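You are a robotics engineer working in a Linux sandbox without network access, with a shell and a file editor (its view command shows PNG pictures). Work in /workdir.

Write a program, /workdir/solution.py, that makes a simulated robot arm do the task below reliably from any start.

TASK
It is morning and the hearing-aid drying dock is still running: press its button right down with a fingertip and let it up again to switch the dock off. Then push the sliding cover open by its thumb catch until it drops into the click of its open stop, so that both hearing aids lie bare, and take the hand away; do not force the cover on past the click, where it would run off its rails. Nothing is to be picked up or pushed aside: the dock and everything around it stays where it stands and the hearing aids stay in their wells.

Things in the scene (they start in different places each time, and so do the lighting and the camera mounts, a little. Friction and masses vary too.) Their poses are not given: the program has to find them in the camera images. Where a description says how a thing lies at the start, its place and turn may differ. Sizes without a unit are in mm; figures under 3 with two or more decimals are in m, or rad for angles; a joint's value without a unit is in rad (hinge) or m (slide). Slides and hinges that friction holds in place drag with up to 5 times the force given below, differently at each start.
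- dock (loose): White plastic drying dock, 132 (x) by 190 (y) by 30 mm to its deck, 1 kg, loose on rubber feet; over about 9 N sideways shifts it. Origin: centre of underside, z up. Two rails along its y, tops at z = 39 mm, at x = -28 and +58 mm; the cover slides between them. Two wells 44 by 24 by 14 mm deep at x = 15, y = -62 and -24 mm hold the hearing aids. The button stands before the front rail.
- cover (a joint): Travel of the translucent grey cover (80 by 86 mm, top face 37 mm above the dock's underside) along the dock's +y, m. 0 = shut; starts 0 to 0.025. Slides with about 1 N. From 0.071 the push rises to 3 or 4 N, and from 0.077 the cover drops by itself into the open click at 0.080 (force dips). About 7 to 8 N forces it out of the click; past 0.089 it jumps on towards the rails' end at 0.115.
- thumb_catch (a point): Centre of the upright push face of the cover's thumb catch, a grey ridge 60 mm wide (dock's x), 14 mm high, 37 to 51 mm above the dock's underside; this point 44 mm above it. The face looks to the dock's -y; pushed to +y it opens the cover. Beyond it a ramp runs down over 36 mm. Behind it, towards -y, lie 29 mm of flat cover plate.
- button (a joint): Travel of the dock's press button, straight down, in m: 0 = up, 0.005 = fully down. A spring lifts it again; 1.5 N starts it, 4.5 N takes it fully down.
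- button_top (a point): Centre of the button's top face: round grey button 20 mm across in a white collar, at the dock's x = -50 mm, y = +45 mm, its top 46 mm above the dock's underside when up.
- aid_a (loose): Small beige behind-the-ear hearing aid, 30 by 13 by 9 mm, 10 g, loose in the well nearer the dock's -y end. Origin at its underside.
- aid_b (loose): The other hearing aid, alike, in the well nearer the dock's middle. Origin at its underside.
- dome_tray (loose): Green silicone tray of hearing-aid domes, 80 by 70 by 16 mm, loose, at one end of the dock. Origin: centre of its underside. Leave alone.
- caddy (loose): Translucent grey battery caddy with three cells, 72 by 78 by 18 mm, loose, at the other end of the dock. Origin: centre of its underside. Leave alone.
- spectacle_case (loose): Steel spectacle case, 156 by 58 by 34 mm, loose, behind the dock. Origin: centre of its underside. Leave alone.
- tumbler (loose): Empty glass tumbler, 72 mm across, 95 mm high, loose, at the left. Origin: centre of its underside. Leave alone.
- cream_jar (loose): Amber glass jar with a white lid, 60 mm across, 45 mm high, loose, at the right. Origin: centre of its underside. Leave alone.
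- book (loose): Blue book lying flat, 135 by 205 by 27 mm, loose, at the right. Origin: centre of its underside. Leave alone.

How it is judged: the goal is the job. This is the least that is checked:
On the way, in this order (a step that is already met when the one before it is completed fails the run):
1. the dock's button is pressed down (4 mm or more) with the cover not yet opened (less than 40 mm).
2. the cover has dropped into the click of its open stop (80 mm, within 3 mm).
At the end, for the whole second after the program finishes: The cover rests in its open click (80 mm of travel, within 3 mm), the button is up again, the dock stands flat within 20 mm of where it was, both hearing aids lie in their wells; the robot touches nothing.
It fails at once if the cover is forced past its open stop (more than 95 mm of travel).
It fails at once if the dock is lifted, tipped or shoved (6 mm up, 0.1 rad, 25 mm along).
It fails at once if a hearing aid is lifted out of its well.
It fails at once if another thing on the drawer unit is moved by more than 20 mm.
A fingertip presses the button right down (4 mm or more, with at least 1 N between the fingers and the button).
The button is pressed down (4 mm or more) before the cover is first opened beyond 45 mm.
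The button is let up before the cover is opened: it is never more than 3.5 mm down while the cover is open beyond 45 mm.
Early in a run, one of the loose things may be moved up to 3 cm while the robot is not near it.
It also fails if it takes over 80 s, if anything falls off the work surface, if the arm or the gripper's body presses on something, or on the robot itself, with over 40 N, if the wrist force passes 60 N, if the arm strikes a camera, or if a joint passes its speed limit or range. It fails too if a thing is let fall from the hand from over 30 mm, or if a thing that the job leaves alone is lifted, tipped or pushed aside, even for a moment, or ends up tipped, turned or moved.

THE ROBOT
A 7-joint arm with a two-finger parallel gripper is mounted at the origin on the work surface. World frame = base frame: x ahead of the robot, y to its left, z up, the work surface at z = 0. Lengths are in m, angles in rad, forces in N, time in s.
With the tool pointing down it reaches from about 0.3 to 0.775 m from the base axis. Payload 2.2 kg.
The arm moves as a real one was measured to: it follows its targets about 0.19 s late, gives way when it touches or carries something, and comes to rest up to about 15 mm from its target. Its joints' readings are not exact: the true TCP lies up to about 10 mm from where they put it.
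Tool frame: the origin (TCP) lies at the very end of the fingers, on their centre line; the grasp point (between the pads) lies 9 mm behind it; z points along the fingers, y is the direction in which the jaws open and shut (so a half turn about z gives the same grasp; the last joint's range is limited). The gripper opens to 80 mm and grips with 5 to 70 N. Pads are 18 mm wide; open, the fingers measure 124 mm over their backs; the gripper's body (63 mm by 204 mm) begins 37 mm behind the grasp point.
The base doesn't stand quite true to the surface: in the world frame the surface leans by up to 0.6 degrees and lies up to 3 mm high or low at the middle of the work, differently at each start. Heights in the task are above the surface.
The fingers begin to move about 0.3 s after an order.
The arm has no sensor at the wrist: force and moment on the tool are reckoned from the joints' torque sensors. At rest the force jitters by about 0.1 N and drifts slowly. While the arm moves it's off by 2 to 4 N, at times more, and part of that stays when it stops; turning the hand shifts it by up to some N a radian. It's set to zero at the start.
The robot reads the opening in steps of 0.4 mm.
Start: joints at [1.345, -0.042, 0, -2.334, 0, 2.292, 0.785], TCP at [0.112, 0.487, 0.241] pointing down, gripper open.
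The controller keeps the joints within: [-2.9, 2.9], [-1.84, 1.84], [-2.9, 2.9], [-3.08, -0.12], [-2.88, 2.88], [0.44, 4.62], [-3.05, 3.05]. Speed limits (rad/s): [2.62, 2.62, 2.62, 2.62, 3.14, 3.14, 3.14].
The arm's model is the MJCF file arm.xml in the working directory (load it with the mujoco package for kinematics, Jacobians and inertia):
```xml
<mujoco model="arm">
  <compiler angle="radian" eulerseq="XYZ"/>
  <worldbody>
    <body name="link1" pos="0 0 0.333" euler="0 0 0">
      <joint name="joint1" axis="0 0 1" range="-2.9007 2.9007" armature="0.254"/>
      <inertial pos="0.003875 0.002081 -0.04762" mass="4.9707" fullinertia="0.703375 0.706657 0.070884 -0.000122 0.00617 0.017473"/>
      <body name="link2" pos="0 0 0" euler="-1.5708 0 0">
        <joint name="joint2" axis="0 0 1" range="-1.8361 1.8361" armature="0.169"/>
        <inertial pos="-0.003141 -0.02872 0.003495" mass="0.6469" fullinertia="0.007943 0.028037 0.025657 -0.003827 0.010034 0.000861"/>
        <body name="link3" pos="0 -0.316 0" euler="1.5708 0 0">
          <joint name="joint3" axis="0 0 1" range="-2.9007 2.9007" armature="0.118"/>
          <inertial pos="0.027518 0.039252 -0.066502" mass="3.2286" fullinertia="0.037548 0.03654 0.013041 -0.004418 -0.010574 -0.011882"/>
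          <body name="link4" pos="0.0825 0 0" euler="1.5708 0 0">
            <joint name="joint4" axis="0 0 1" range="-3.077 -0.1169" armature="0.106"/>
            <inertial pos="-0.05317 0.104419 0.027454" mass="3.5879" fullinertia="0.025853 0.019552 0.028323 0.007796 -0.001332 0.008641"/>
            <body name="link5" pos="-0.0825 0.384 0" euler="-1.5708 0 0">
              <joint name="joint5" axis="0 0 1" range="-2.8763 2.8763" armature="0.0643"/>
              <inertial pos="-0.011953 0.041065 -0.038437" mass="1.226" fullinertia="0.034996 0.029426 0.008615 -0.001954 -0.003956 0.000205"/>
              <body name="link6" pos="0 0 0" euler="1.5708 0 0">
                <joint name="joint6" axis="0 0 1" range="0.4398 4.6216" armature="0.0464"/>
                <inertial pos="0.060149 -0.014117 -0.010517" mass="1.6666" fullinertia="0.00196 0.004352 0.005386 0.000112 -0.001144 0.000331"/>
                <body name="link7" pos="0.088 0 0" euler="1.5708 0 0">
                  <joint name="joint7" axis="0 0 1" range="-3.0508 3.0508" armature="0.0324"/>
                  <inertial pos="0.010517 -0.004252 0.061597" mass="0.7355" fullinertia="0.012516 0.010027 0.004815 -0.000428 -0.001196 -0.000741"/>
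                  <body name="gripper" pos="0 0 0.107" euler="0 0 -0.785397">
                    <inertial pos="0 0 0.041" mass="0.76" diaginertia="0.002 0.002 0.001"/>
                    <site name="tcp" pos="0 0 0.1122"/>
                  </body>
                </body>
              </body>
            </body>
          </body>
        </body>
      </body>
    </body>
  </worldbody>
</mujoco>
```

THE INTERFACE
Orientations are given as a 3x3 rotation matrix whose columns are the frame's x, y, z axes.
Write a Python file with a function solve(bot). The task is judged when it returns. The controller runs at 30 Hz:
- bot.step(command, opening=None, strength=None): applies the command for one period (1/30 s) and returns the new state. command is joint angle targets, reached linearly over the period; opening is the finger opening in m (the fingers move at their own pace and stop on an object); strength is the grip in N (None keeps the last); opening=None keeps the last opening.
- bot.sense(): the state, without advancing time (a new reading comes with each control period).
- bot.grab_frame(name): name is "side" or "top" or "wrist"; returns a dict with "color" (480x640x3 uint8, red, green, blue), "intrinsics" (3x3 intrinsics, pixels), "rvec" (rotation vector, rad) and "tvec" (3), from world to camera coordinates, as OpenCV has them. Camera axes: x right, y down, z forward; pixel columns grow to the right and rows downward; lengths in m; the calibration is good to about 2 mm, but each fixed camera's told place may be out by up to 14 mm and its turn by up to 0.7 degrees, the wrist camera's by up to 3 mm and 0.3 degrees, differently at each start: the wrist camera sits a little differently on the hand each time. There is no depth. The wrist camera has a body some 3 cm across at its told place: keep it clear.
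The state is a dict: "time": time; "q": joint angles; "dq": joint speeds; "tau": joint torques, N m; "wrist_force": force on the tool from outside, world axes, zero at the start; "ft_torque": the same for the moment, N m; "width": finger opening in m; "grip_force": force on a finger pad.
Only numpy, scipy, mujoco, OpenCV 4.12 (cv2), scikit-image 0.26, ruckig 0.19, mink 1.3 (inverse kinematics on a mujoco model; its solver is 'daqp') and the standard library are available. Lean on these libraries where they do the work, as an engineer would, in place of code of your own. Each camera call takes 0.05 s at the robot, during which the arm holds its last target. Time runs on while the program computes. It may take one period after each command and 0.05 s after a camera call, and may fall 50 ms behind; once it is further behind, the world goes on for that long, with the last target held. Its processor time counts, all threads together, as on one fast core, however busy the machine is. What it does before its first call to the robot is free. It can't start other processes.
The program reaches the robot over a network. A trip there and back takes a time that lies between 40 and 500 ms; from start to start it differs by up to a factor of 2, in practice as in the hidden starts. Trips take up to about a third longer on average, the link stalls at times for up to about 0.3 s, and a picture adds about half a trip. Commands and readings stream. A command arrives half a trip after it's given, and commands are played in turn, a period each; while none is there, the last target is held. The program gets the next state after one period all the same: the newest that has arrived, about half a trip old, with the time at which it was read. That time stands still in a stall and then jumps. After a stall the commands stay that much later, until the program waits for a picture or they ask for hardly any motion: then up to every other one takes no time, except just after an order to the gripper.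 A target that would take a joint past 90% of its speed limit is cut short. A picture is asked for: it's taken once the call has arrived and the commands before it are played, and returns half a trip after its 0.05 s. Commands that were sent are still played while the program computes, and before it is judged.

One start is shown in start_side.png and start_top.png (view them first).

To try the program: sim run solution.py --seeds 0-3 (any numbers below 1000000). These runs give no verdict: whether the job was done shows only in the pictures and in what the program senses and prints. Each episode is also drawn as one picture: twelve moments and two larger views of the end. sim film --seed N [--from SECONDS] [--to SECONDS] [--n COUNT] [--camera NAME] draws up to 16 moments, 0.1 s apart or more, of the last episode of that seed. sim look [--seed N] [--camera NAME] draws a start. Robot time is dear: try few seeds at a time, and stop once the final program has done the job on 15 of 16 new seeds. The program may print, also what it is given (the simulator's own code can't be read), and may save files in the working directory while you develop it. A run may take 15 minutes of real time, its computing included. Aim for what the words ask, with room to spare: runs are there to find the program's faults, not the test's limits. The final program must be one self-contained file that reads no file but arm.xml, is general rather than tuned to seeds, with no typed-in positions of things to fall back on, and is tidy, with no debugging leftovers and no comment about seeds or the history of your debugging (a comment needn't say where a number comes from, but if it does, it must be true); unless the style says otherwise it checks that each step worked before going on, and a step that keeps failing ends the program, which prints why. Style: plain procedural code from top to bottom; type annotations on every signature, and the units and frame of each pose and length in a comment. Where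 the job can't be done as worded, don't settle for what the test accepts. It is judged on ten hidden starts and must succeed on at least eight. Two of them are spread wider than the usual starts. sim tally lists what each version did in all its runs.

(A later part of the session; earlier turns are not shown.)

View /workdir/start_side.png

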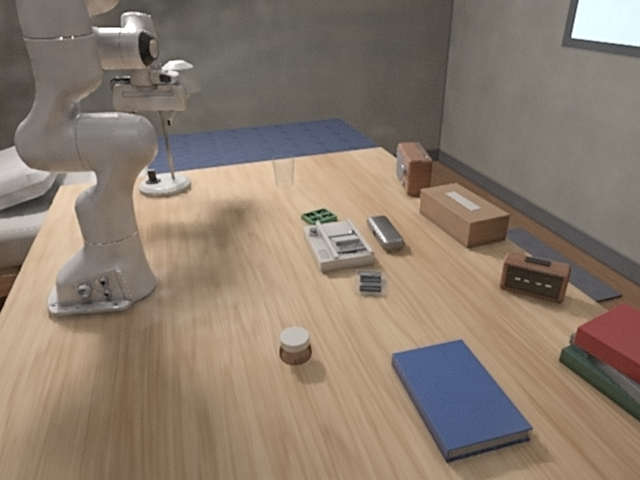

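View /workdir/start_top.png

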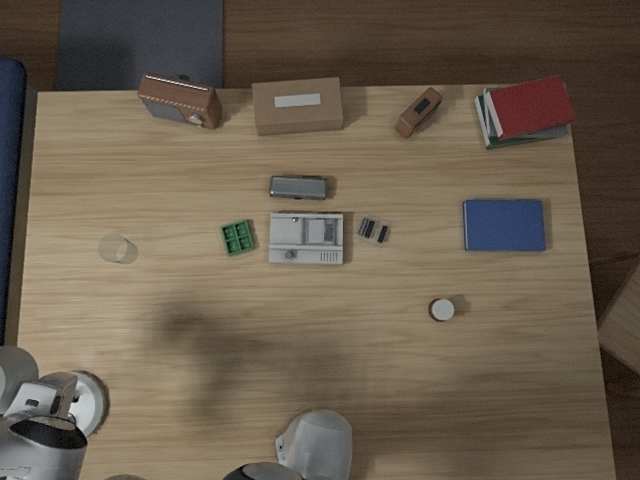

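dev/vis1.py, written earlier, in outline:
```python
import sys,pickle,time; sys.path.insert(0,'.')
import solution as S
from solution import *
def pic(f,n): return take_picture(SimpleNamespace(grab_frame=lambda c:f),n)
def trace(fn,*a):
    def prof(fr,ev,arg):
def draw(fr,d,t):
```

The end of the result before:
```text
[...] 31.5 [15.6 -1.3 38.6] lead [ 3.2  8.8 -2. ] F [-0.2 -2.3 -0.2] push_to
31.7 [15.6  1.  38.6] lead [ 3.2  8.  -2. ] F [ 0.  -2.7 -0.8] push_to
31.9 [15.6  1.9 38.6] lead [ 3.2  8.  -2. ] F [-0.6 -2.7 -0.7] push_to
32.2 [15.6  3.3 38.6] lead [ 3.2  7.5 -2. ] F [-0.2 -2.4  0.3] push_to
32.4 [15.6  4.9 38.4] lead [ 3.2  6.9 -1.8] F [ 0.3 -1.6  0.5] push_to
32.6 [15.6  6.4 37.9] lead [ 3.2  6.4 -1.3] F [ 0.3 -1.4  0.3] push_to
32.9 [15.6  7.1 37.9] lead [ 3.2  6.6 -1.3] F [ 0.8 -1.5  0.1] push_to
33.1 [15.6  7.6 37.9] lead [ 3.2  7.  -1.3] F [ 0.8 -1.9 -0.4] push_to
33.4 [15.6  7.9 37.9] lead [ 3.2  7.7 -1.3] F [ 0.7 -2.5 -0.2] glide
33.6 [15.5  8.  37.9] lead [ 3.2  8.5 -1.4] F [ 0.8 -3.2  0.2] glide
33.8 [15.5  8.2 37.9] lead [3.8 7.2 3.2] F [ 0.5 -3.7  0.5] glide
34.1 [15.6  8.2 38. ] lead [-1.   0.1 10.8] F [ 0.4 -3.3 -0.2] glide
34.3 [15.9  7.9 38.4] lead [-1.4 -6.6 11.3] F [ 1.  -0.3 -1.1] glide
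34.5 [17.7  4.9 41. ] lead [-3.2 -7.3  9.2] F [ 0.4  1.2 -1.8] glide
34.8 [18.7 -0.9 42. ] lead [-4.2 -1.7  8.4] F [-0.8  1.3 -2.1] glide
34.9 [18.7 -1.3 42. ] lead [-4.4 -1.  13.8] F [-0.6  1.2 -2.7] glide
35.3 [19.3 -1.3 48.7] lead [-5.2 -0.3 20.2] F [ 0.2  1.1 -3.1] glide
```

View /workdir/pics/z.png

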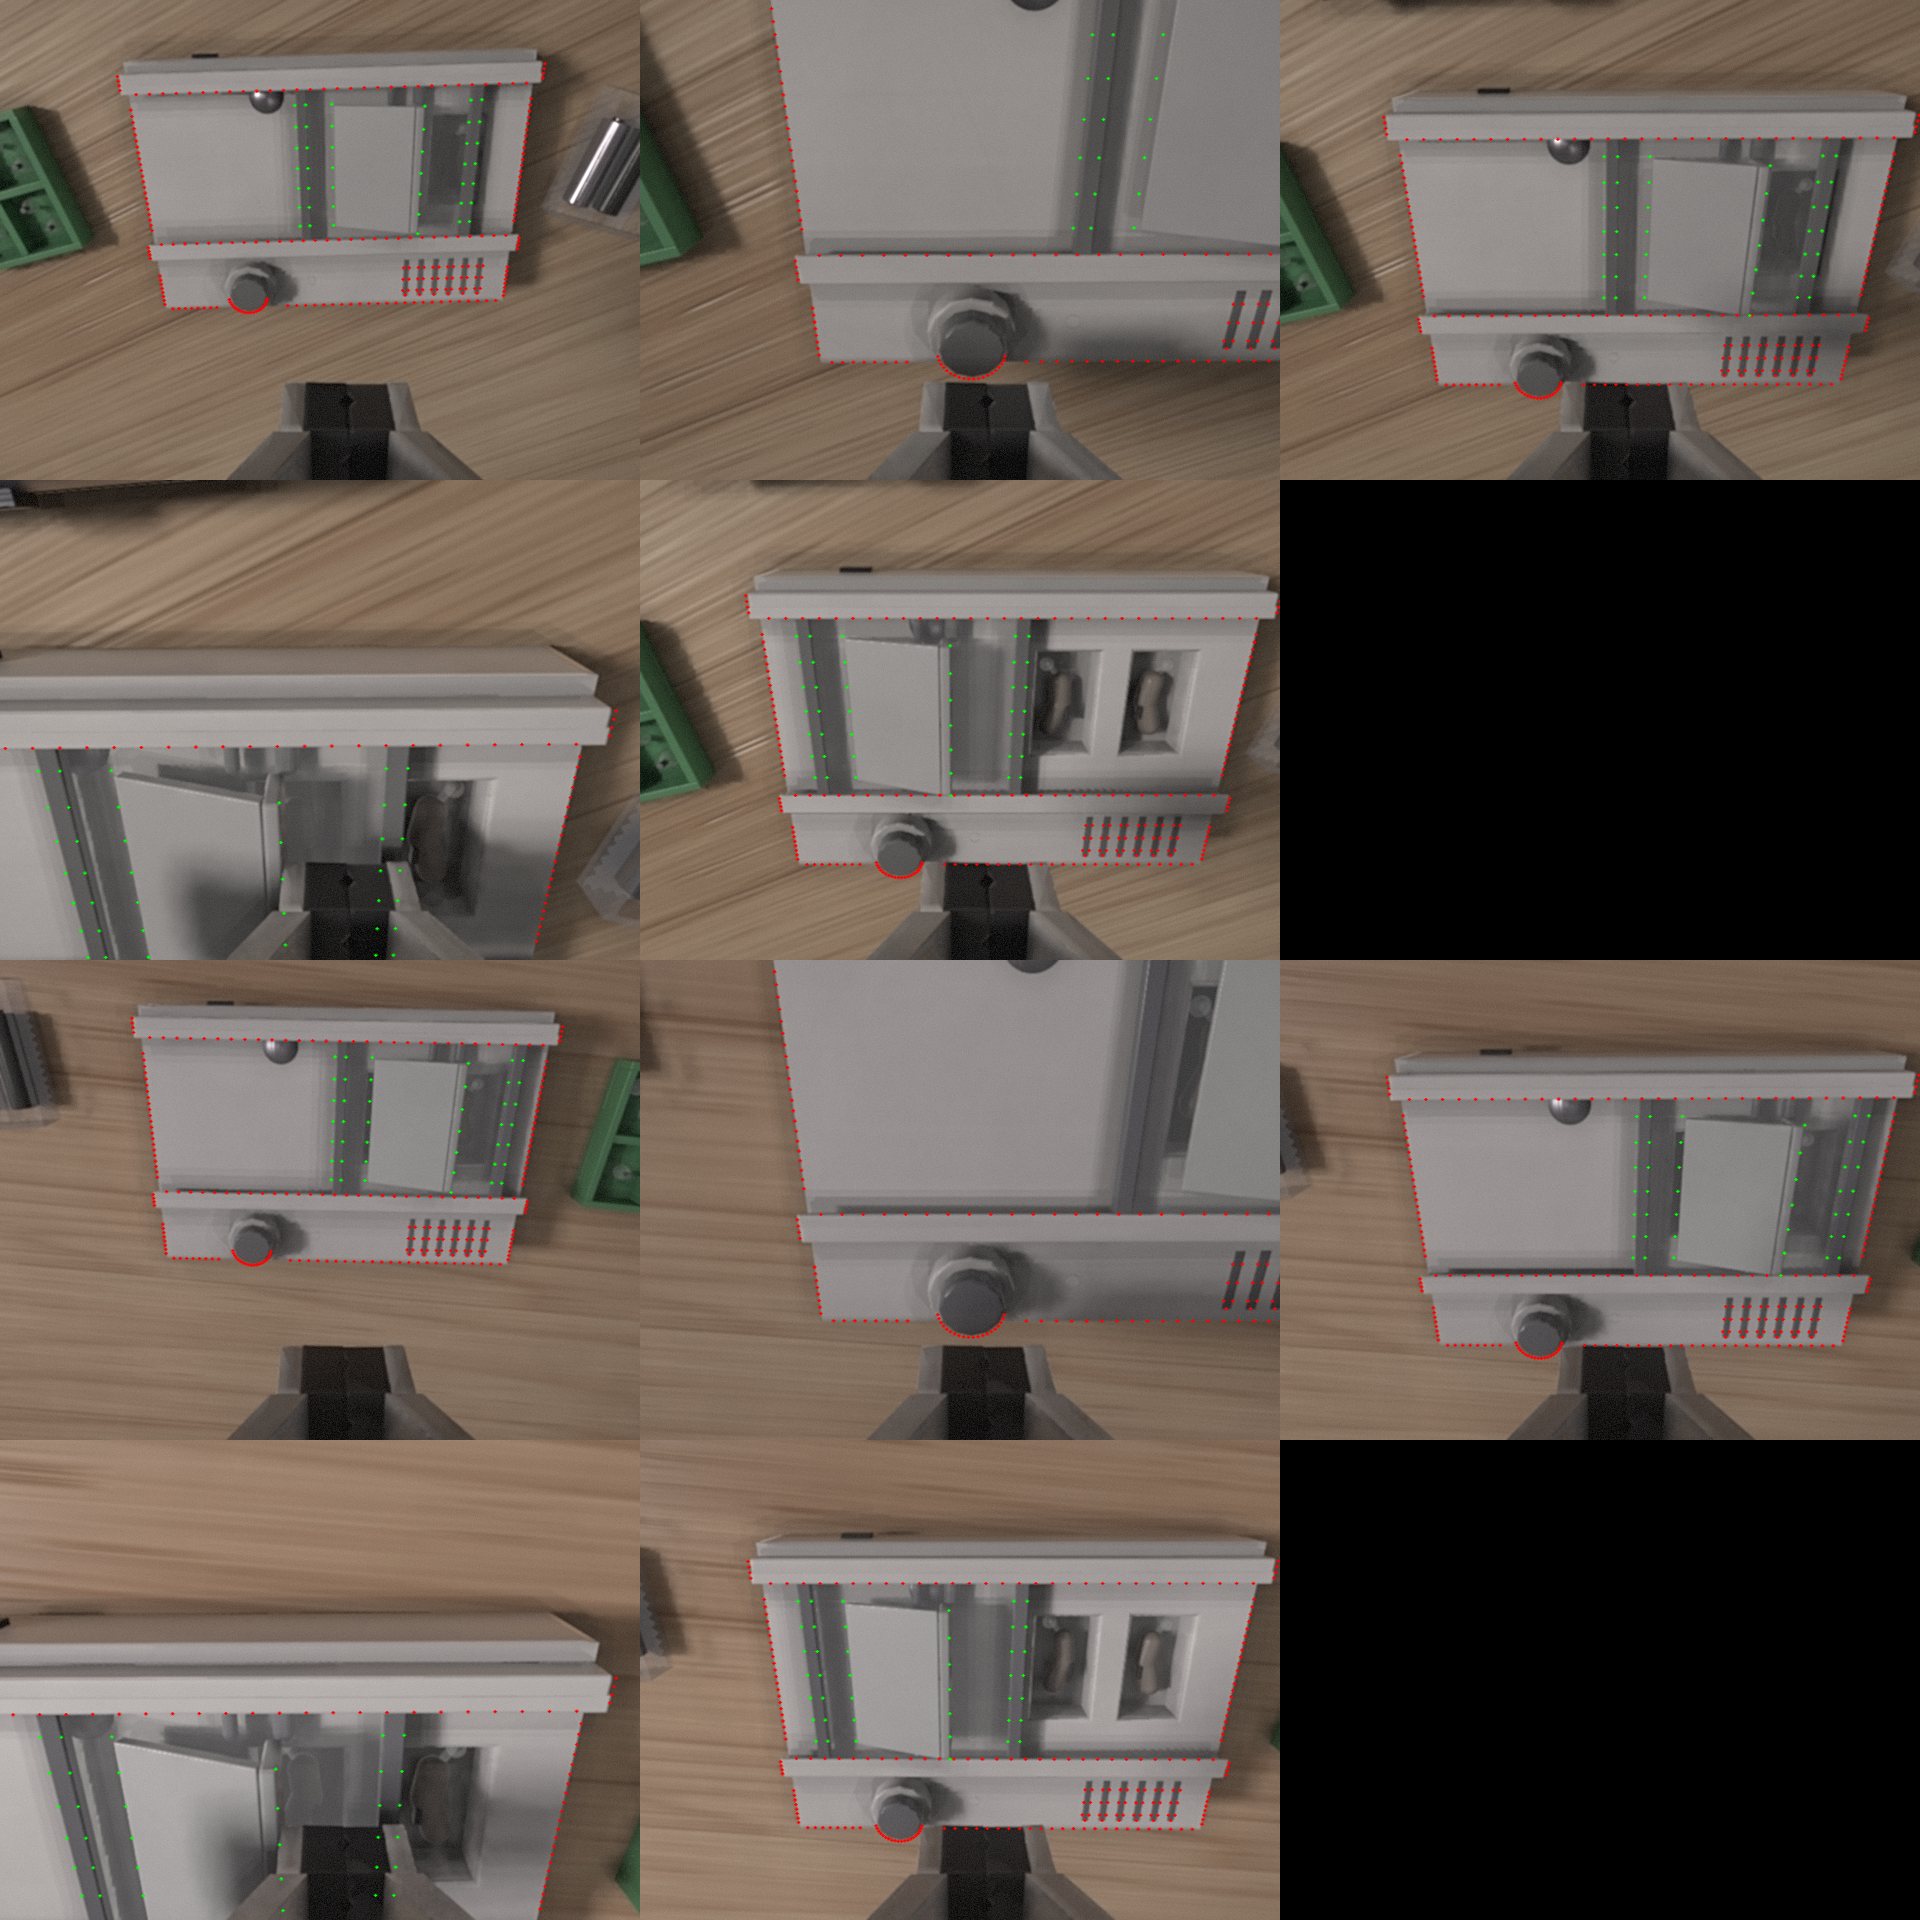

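```bash
cd /workdir; cat > dev/f.py <<'EOF'
import sys; sys.path.insert(0,'dev')
from vis1 import *
C=mink.Configuration(mujoco.MjModel.from_xml_path('arm.xml'))
L,F=pickle.load(open(sys.argv[1],'rb'))
W=np.array([l[1]['wrist_force'] for l in L]); d=np.linalg.norm(np.diff(W,axis=0),axis=1)
print([(round(L[j][1]['time'],2),round(d[j],1)) for j in np.argsort(-d)[:8]])
for j in list(range(0,130,3))+list(range(130,460,5)):
    s=L[j][1]; C.update(np.array(s['q'])); print('%.2f'%s['time'],tcp_pose(C)[:3,3]*1000,W[j],s['width'],round(s['grip_force'],1),L[j][2][1:3])
EOF
python dev/f.py data/r_43731.pkl
```

View /workdir/pics/film_9_5.png

```text
[(1.6, np.float64(59.0)), (1.65, np.float64(31.5)), (1.72, np.float64(21.6)), (1.79, np.float64(8.2)), (1.73, np.float64(6.9)), (1.76, np.float64(6.8)), (22.63, np.float64(3.5)), (2.23, np.float64(3.2))]
0.00 [111.62 485.95 239.88] [0. 0. 0.] 0.08034 0.0 ['solve', 'main']
0.54 [111.36 484.8  238.65] [1.05 1.2  0.23] 0.07449 0.0 ['swing_over', 'survey']
0.64 [111.36 484.78 238.63] [0.98 1.16 0.21] 0.06473999999999999 0.0 ['swing_over', 'survey']
0.78 [111.36 484.78 238.63] [0.97 1.14 0.22] 0.05148 0.0 ['swing_over', 'survey']
0.88 [111.36 484.78 238.63] [0.9  1.15 0.24] 0.04134 0.0 ['swing_over', 'survey']
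0.98 [111.36 484.78 238.63] [0.85 1.14 0.25] 0.03081 0.0 ['swing_over', 'survey']
1.08 [112.13 484.61 238.64] [0.03 0.08 0.25] 0.02067 0.0 ['swing_over', 'survey']
1.18 [115.58 484.05 238.73] [-0.74 -0.42 -0.83] 0.0117 0.0 ['swing_over', 'survey']
1.26 [123.05 482.82 238.78] [-1.83 -0.4  -0.14] 0.00351 0.0 ['swing_over', 'survey']
1.38 [143.31 479.45 238.2 ] [-1.09 -0.41  1.08] 0.00039 0.0 ['swing_over', 'survey']
1.47 [167.79 474.66 236.88] [-2.28 -0.19  0.24] 0.00039 0.0 ['swing_over', 'survey']
1.57 [201.01 466.4  234.49] [-1.52  0.12  0.44] 0.00039 0.0 ['swing_over', 'survey']
1.68 [238.72 449.23 229.  ] [-18.3  -19.76   3.1 ] 0.00039 0.0 ['swing_over', 'survey']
1.76 [254.68 435.37 223.57] [-2.33 -0.87 -2.54] 0.00039 0.0 ['swing_over', 'survey']
1.86 [289.18 422.29 222.56] [ 0.99 -0.59  0.89] 0.00039 0.0 ['swing_over', 'survey']
1.96 [328.66 406.34 222.27] [ 1.94 -0.05  0.35] 0.00039 0.0 ['swing_over', 'survey']
2.06 [364.94 385.8  219.53] [ 2.59 -0.7   0.19] 0.00039 0.0 ['swing_over', 'survey']
2.16 [396.59 362.43 215.24] [ 3.15  0.15 -0.73] 0.00039 0.0 ['swing_over', 'survey']
2.27 [426.99 334.92 210.48] [3.67 0.13 0.44] 0.00039 0.0 ['swing_over', 'survey']
2.37 [452.74 307.47 206.58] [2.63 0.01 1.06] 0.00039 0.0 ['swing_over', 'survey']
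2.48 [480.56 272.7  202.48] [ 4.86 -0.21  0.04] 0.00039 0.0 ['swing_over', 'survey']
2.52 [489.89 259.58 201.04] [ 3.48 -1.22 -0.33] 0.00039 0.0 ['swing_over', 'survey']
2.65 [511.25 225.78 196.99] [ 4.19 -2.28  0.54] 0.00039 0.0 ['swing_over', 'survey']
2.72 [519.45 211.38 195.22] [ 2.92 -0.38 -0.14] 0.00039 0.0 ['swing_over', 'survey']
2.80 [530.1  190.98 193.06] [ 3.26 -0.52  0.6 ] 0.00039 0.0 ['swing_over', 'survey']
2.96 [551.87 140.41 188.12] [ 5.34 -0.95  0.48] 0.00039 0.0 ['settle', 'survey']
3.04 [561.36 112.6  185.12] [ 3.96 -2.62  0.36] 0.00039 0.0 ['settle', 'survey']
3.14 [569.1   85.49 181.78] [ 4.89 -4.09 -0.5 ] 0.00039 0.0 ['settle', 'survey']
3.26 [573.55  67.66 179.13] [ 2.86 -2.44 -0.03] 0.00039 0.0 ['settle', 'survey']
3.36 [574.77  63.76 178.27] [ 4.18 -2.93  0.12] 0.00039 0.0 ['settle', 'survey']
3.48 [574.93  65.57 178.4 ] [ 4.91 -3.25 -1.7 ] 0.00039 0.0 ['settle', 'survey']
3.53 [574.94  66.69 178.53] [ 3.97 -3.28 -0.93] 0.00039 0.0 ['settle', 'survey']
3.67 [574.96  67.8  178.67] [ 4.42 -4.11 -0.35] 0.00039 0.0 ['settle', 'survey']
3.73 [574.96  67.82 178.67] [ 4.39 -4.28 -0.33] 0.00039 0.0 ['settle', 'survey']
4.43 [574.96  67.82 178.67] [ 4.22 -4.62  0.12] 0.00039 0.0 ['swing_over', 'survey']
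4.53 [574.96  67.82 178.67] [ 4.13 -4.57  0.28] 0.00039 0.0 ['swing_over', 'survey']
4.63 [574.96  67.82 178.67] [ 4.24 -4.74  0.22] 0.00039 0.0 ['swing_over', 'survey']
4.72 [574.96  67.82 178.67] [ 4.3  -4.76  0.28] 0.00039 0.0 ['swing_over', 'survey']
4.85 [574.96  67.82 178.68] [ 4.3  -4.74  0.17] 0.00039 0.0 ['swing_over', 'survey']
4.89 [574.98  67.83 178.7 ] [ 4.12 -4.83 -0.07] 0.00039 0.0 ['swing_over', 'survey']
4.99 [575.34  67.87 179.04] [ 3.67 -4.36  0.5 ] 0.00039 0.0 ['shift', 'glide']
5.13 [576.93  67.98 180.61] [ 4.07 -2.95 -0.19] 0.00039 0.0 ['shift', 'glide']
5.22 [578.12  67.34 181.85] [ 3.48 -2.68  0.49] 0.00039 0.0 ['shift', 'glide']
5.30 [579.54  65.76 183.13] [ 4.2  -2.36 -1.66] 0.00039 0.0 ['shift', 'glide']
5.33 [579.96  65.18 183.46] [ 4.92 -2.64 -1.11] 0.00039 0.0 ['shift', 'glide']
5.53 [581.74  62.25 184.31] [ 4.37 -3.91 -1.21] 0.00039 0.0 ['shift', 'glide']
5.69 [581.33  62.62 182.86] [ 5.66 -3.69  0.28] 0.00039 0.0 ['shift', 'glide']
5.88 [579.93  66.88 176.44] [ 4.39 -3.11  2.09] 0.00039 0.0 ['shift', 'glide']
6.02 [577.31  73.46 165.43] [ 4.29 -2.62  1.05] 0.00039 0.0 ['shift', 'glide']
6.20 [572.66  84.31 146.42] [ 4.79 -3.53  1.36] 0.00039 0.0 ['shift', 'glide']
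6.38 [568.    95.1  127.16] [ 4.92 -3.01  0.93] 0.00039 0.0 ['shift', 'glide']
6.53 [564.33 103.49 112.2 ] [ 4.76 -3.55  1.1 ] 0.00039 0.0 ['shift', 'glide']
6.71 [560.12 112.99  95.39] [ 5.83 -3.83  0.55] 0.00039 0.0 ['shift', 'glide']
6.85 [557.38 119.41  83.92] [ 4.74 -3.16 -0.2 ] 0.00039 0.0 ['settle', 'place']
6.96 [556.13 122.6   77.96] [ 5.4 -2.   1. ] 0.00039 0.0 ['settle', 'place']
7.20 [555.56 124.18  74.4 ] [ 4.4  -4.16  0.98] 0.00039 0.0 ['settle', 'place']
7.33 [555.64 124.2   74.43] [ 4.07 -4.66  0.74] 0.00039 0.0 ['settle', 'place']
8.03 [555.67 124.21  74.44] [ 3.85 -4.29  0.26] 0.00039 0.0 ['shift', 'glide']
8.10 [555.68 124.21  74.45] [ 3.88 -4.17  0.26] 0.00039 0.0 ['shift', 'glide']
8.36 [555.67 124.21  74.44] [ 3.84 -4.11  0.32] 0.00039 0.0 ['shift', 'glide']
8.54 [555.68 124.21  74.45] [ 3.92 -3.96  0.31] 0.00039 0.0 ['shift', 'glide']
8.70 [555.65 124.2   74.07] [ 4.43 -4.19  1.18] 0.00039 0.0 ['shift', 'glide']
8.88 [555.4  124.29  70.79] [ 5.04 -3.88  1.33] 0.00039 0.0 ['settle', 'place']
9.03 [555.18 124.9   66.07] [ 4.   -2.57  1.18] 0.00039 0.0 ['settle', 'place']
9.22 [555.42 125.62  62.49] [ 5.3  -2.81  1.93] 0.00039 0.0 ['settle', 'place']
9.28 [555.59 125.73  62.1 ] [ 5.05 -2.96  2.56] 0.00039 0.0 ['settle', 'place']
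9.54 [556.21 125.87  62.37] [ 4.54 -3.71  1.95] 0.00039 0.0 ['settle', 'place']
9.70 [556.26 125.88  62.4 ] [ 4.54 -3.51  1.97] 0.00039 0.0 ['shift', 'glide']
9.88 [556.25 125.88  62.4 ] [ 4.54 -3.44  2.06] 0.00039 0.0 ['shift', 'glide']
10.04 [556.25 125.88  62.4 ] [ 4.63 -3.5   1.98] 0.00039 0.0 ['shift', 'glide']
10.21 [556.25 125.88  62.4 ] [ 4.69 -3.53  1.9 ] 0.00039 0.0 ['shift', 'glide']
10.33 [556.23 125.87  62.35] [ 4.88 -3.57  1.98] 0.00039 0.0 ['shift', 'glide']
10.55 [556.06 125.83  61.14] [ 4.7  -2.57  1.09] 0.00039 0.0 ['shift', 'glide']
10.66 [555.94 125.82  59.73] [ 4.77 -3.39  1.53] 0.00039 0.0 ['shift', 'glide']
10.87 [555.8  125.89  55.71] [ 4.62 -3.16  2.2 ] 0.00039 0.0 ['shift', 'glide']
11.03 [555.85 126.01  52.37] [ 4.63 -3.22  1.51] 0.00039 0.0 ['shift', 'glide']
11.20 [555.97 126.15  49.06] [ 4.65 -3.6   2.52] 0.00039 0.8 ['lean', 'press_button']
11.36 [555.97 126.15  48.39] [ 4.5  -3.54  2.89] 0.00039 1.0 ['lean', 'press_button']
11.54 [555.96 126.15  48.38] [ 4.43 -3.5   2.95] 0.00039 1.0 ['lean', 'press_button']
11.71 [555.93 126.15  47.82] [ 4.43 -3.03  3.99] 0.00039 1.2 ['lean', 'press_button']
11.87 [555.91 126.16  46.45] [ 3.12 -3.54  4.17] 0.00039 1.6 ['lean', 'press_button']
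12.01 [555.9  126.17  45.26] [ 4.34 -2.61  5.55] 0.00039 1.9 ['settle', 'press_button']
12.18 [555.92 126.18  44.46] [ 2.98 -3.72  7.8 ] 0.00039 3.5 ['settle', 'press_button']
12.37 [555.91 126.18  44.46] [ 2.81 -3.7   7.82] 0.00039 3.4 ['settle', 'press_button']
12.53 [555.92 126.18  44.46] [ 2.86 -3.71  7.83] 0.00039 3.5 ['lean', 'press_button']
12.70 [555.91 126.17  44.46] [ 2.82 -3.75  7.85] 0.00039 3.5 ['lean', 'press_button']
12.83 [555.92 126.18  44.46] [ 2.76 -3.72  7.92] 0.00039 3.5 ['settle', 'press_button']
13.04 [555.88 126.17  44.38] [ 2.72 -3.75  9.34] 0.00039 4.2 ['settle', 'press_button']
13.19 [555.87 126.17  44.37] [ 2.77 -3.77  9.63] 0.00039 4.4 ['settle', 'press_button']
13.38 [555.87 126.17  44.36] [ 2.8  -3.82  9.53] 0.00039 4.4 ['lean', 'press_button']
13.51 [555.87 126.17  44.36] [ 2.73 -3.88  9.53] 0.00039 4.4 ['lean', 'press_button']
13.71 [555.87 126.17  44.36] [ 2.75 -3.87  9.47] 0.00039 4.4 ['lean', 'press_button']
13.87 [555.89 126.17  44.38] [ 2.58 -4.    9.35] 0.00039 4.4 ['lean', 'press_button']
14.04 [555.94 126.18  44.41] [ 1.78 -4.27  9.27] 0.00039 4.2 ['lean', 'press_button']
14.22 [555.97 126.19  44.43] [ 1.26 -4.38  9.07] 0.00039 4.1 ['lean', 'press_button']
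14.32 [556.   126.2   44.45] [ 0.93 -4.48  8.73] 0.00039 4.0 ['shift', 'glide']
14.53 [556.06 126.21  44.53] [ 0.48 -4.47  7.21] 0.00039 3.2 ['shift', 'glide']
14.70 [556.1  126.22  44.62] [ 0.69 -4.6   5.44] 0.00039 2.4 ['shift', 'glide']
14.86 [556.6  126.34  45.93] [ 1.1  -3.35  4.47] 0.00039 1.7 ['shift', 'glide']
15.03 [558.36 126.77  51.66] [ 3.99 -2.51 -0.07] 0.00039 0.0 ['shift', 'glide']
15.22 [559.9  127.31  59.02] [ 3.11 -3.42 -1.52] 0.00039 0.0 ['shift', 'glide']
15.26 [560.16 127.4   61.17] [ 4.46 -1.84 -1.5 ] 0.00039 0.0 ['shift', 'glide']
15.51 [561.64 127.82  74.44] [ 4.44 -3.19 -1.31] 0.00039 0.0 ['shift', 'glide']
15.68 [561.49 127.81  78.16] [ 4.37 -3.35 -0.78] 0.00039 0.0 ['shift', 'glide']
15.87 [561.1  127.7   78.12] [ 4.52 -2.46 -0.76] 0.00039 0.0 ['shift', 'glide']
15.99 [561.21 126.48  78.41] [ 4.25 -2.4  -0.74] 0.00039 0.0 ['shift', 'glide']
16.18 [564.82 119.06  83.82] [ 4.09 -2.22 -2.23] 0.00039 0.0 ['shift', 'glide']
16.38 [573.7  103.66  97.77] [ 3.62 -2.14 -1.94] 0.00039 0.0 ['shift', 'glide']
16.54 [581.51  89.41 111.07] [ 5.31 -2.09 -0.6 ] 0.00039 0.0 ['settle', 'place']
16.68 [586.31  80.42 119.54] [ 3.97 -1.95 -0.69] 0.00039 0.0 ['settle', 'place']
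```

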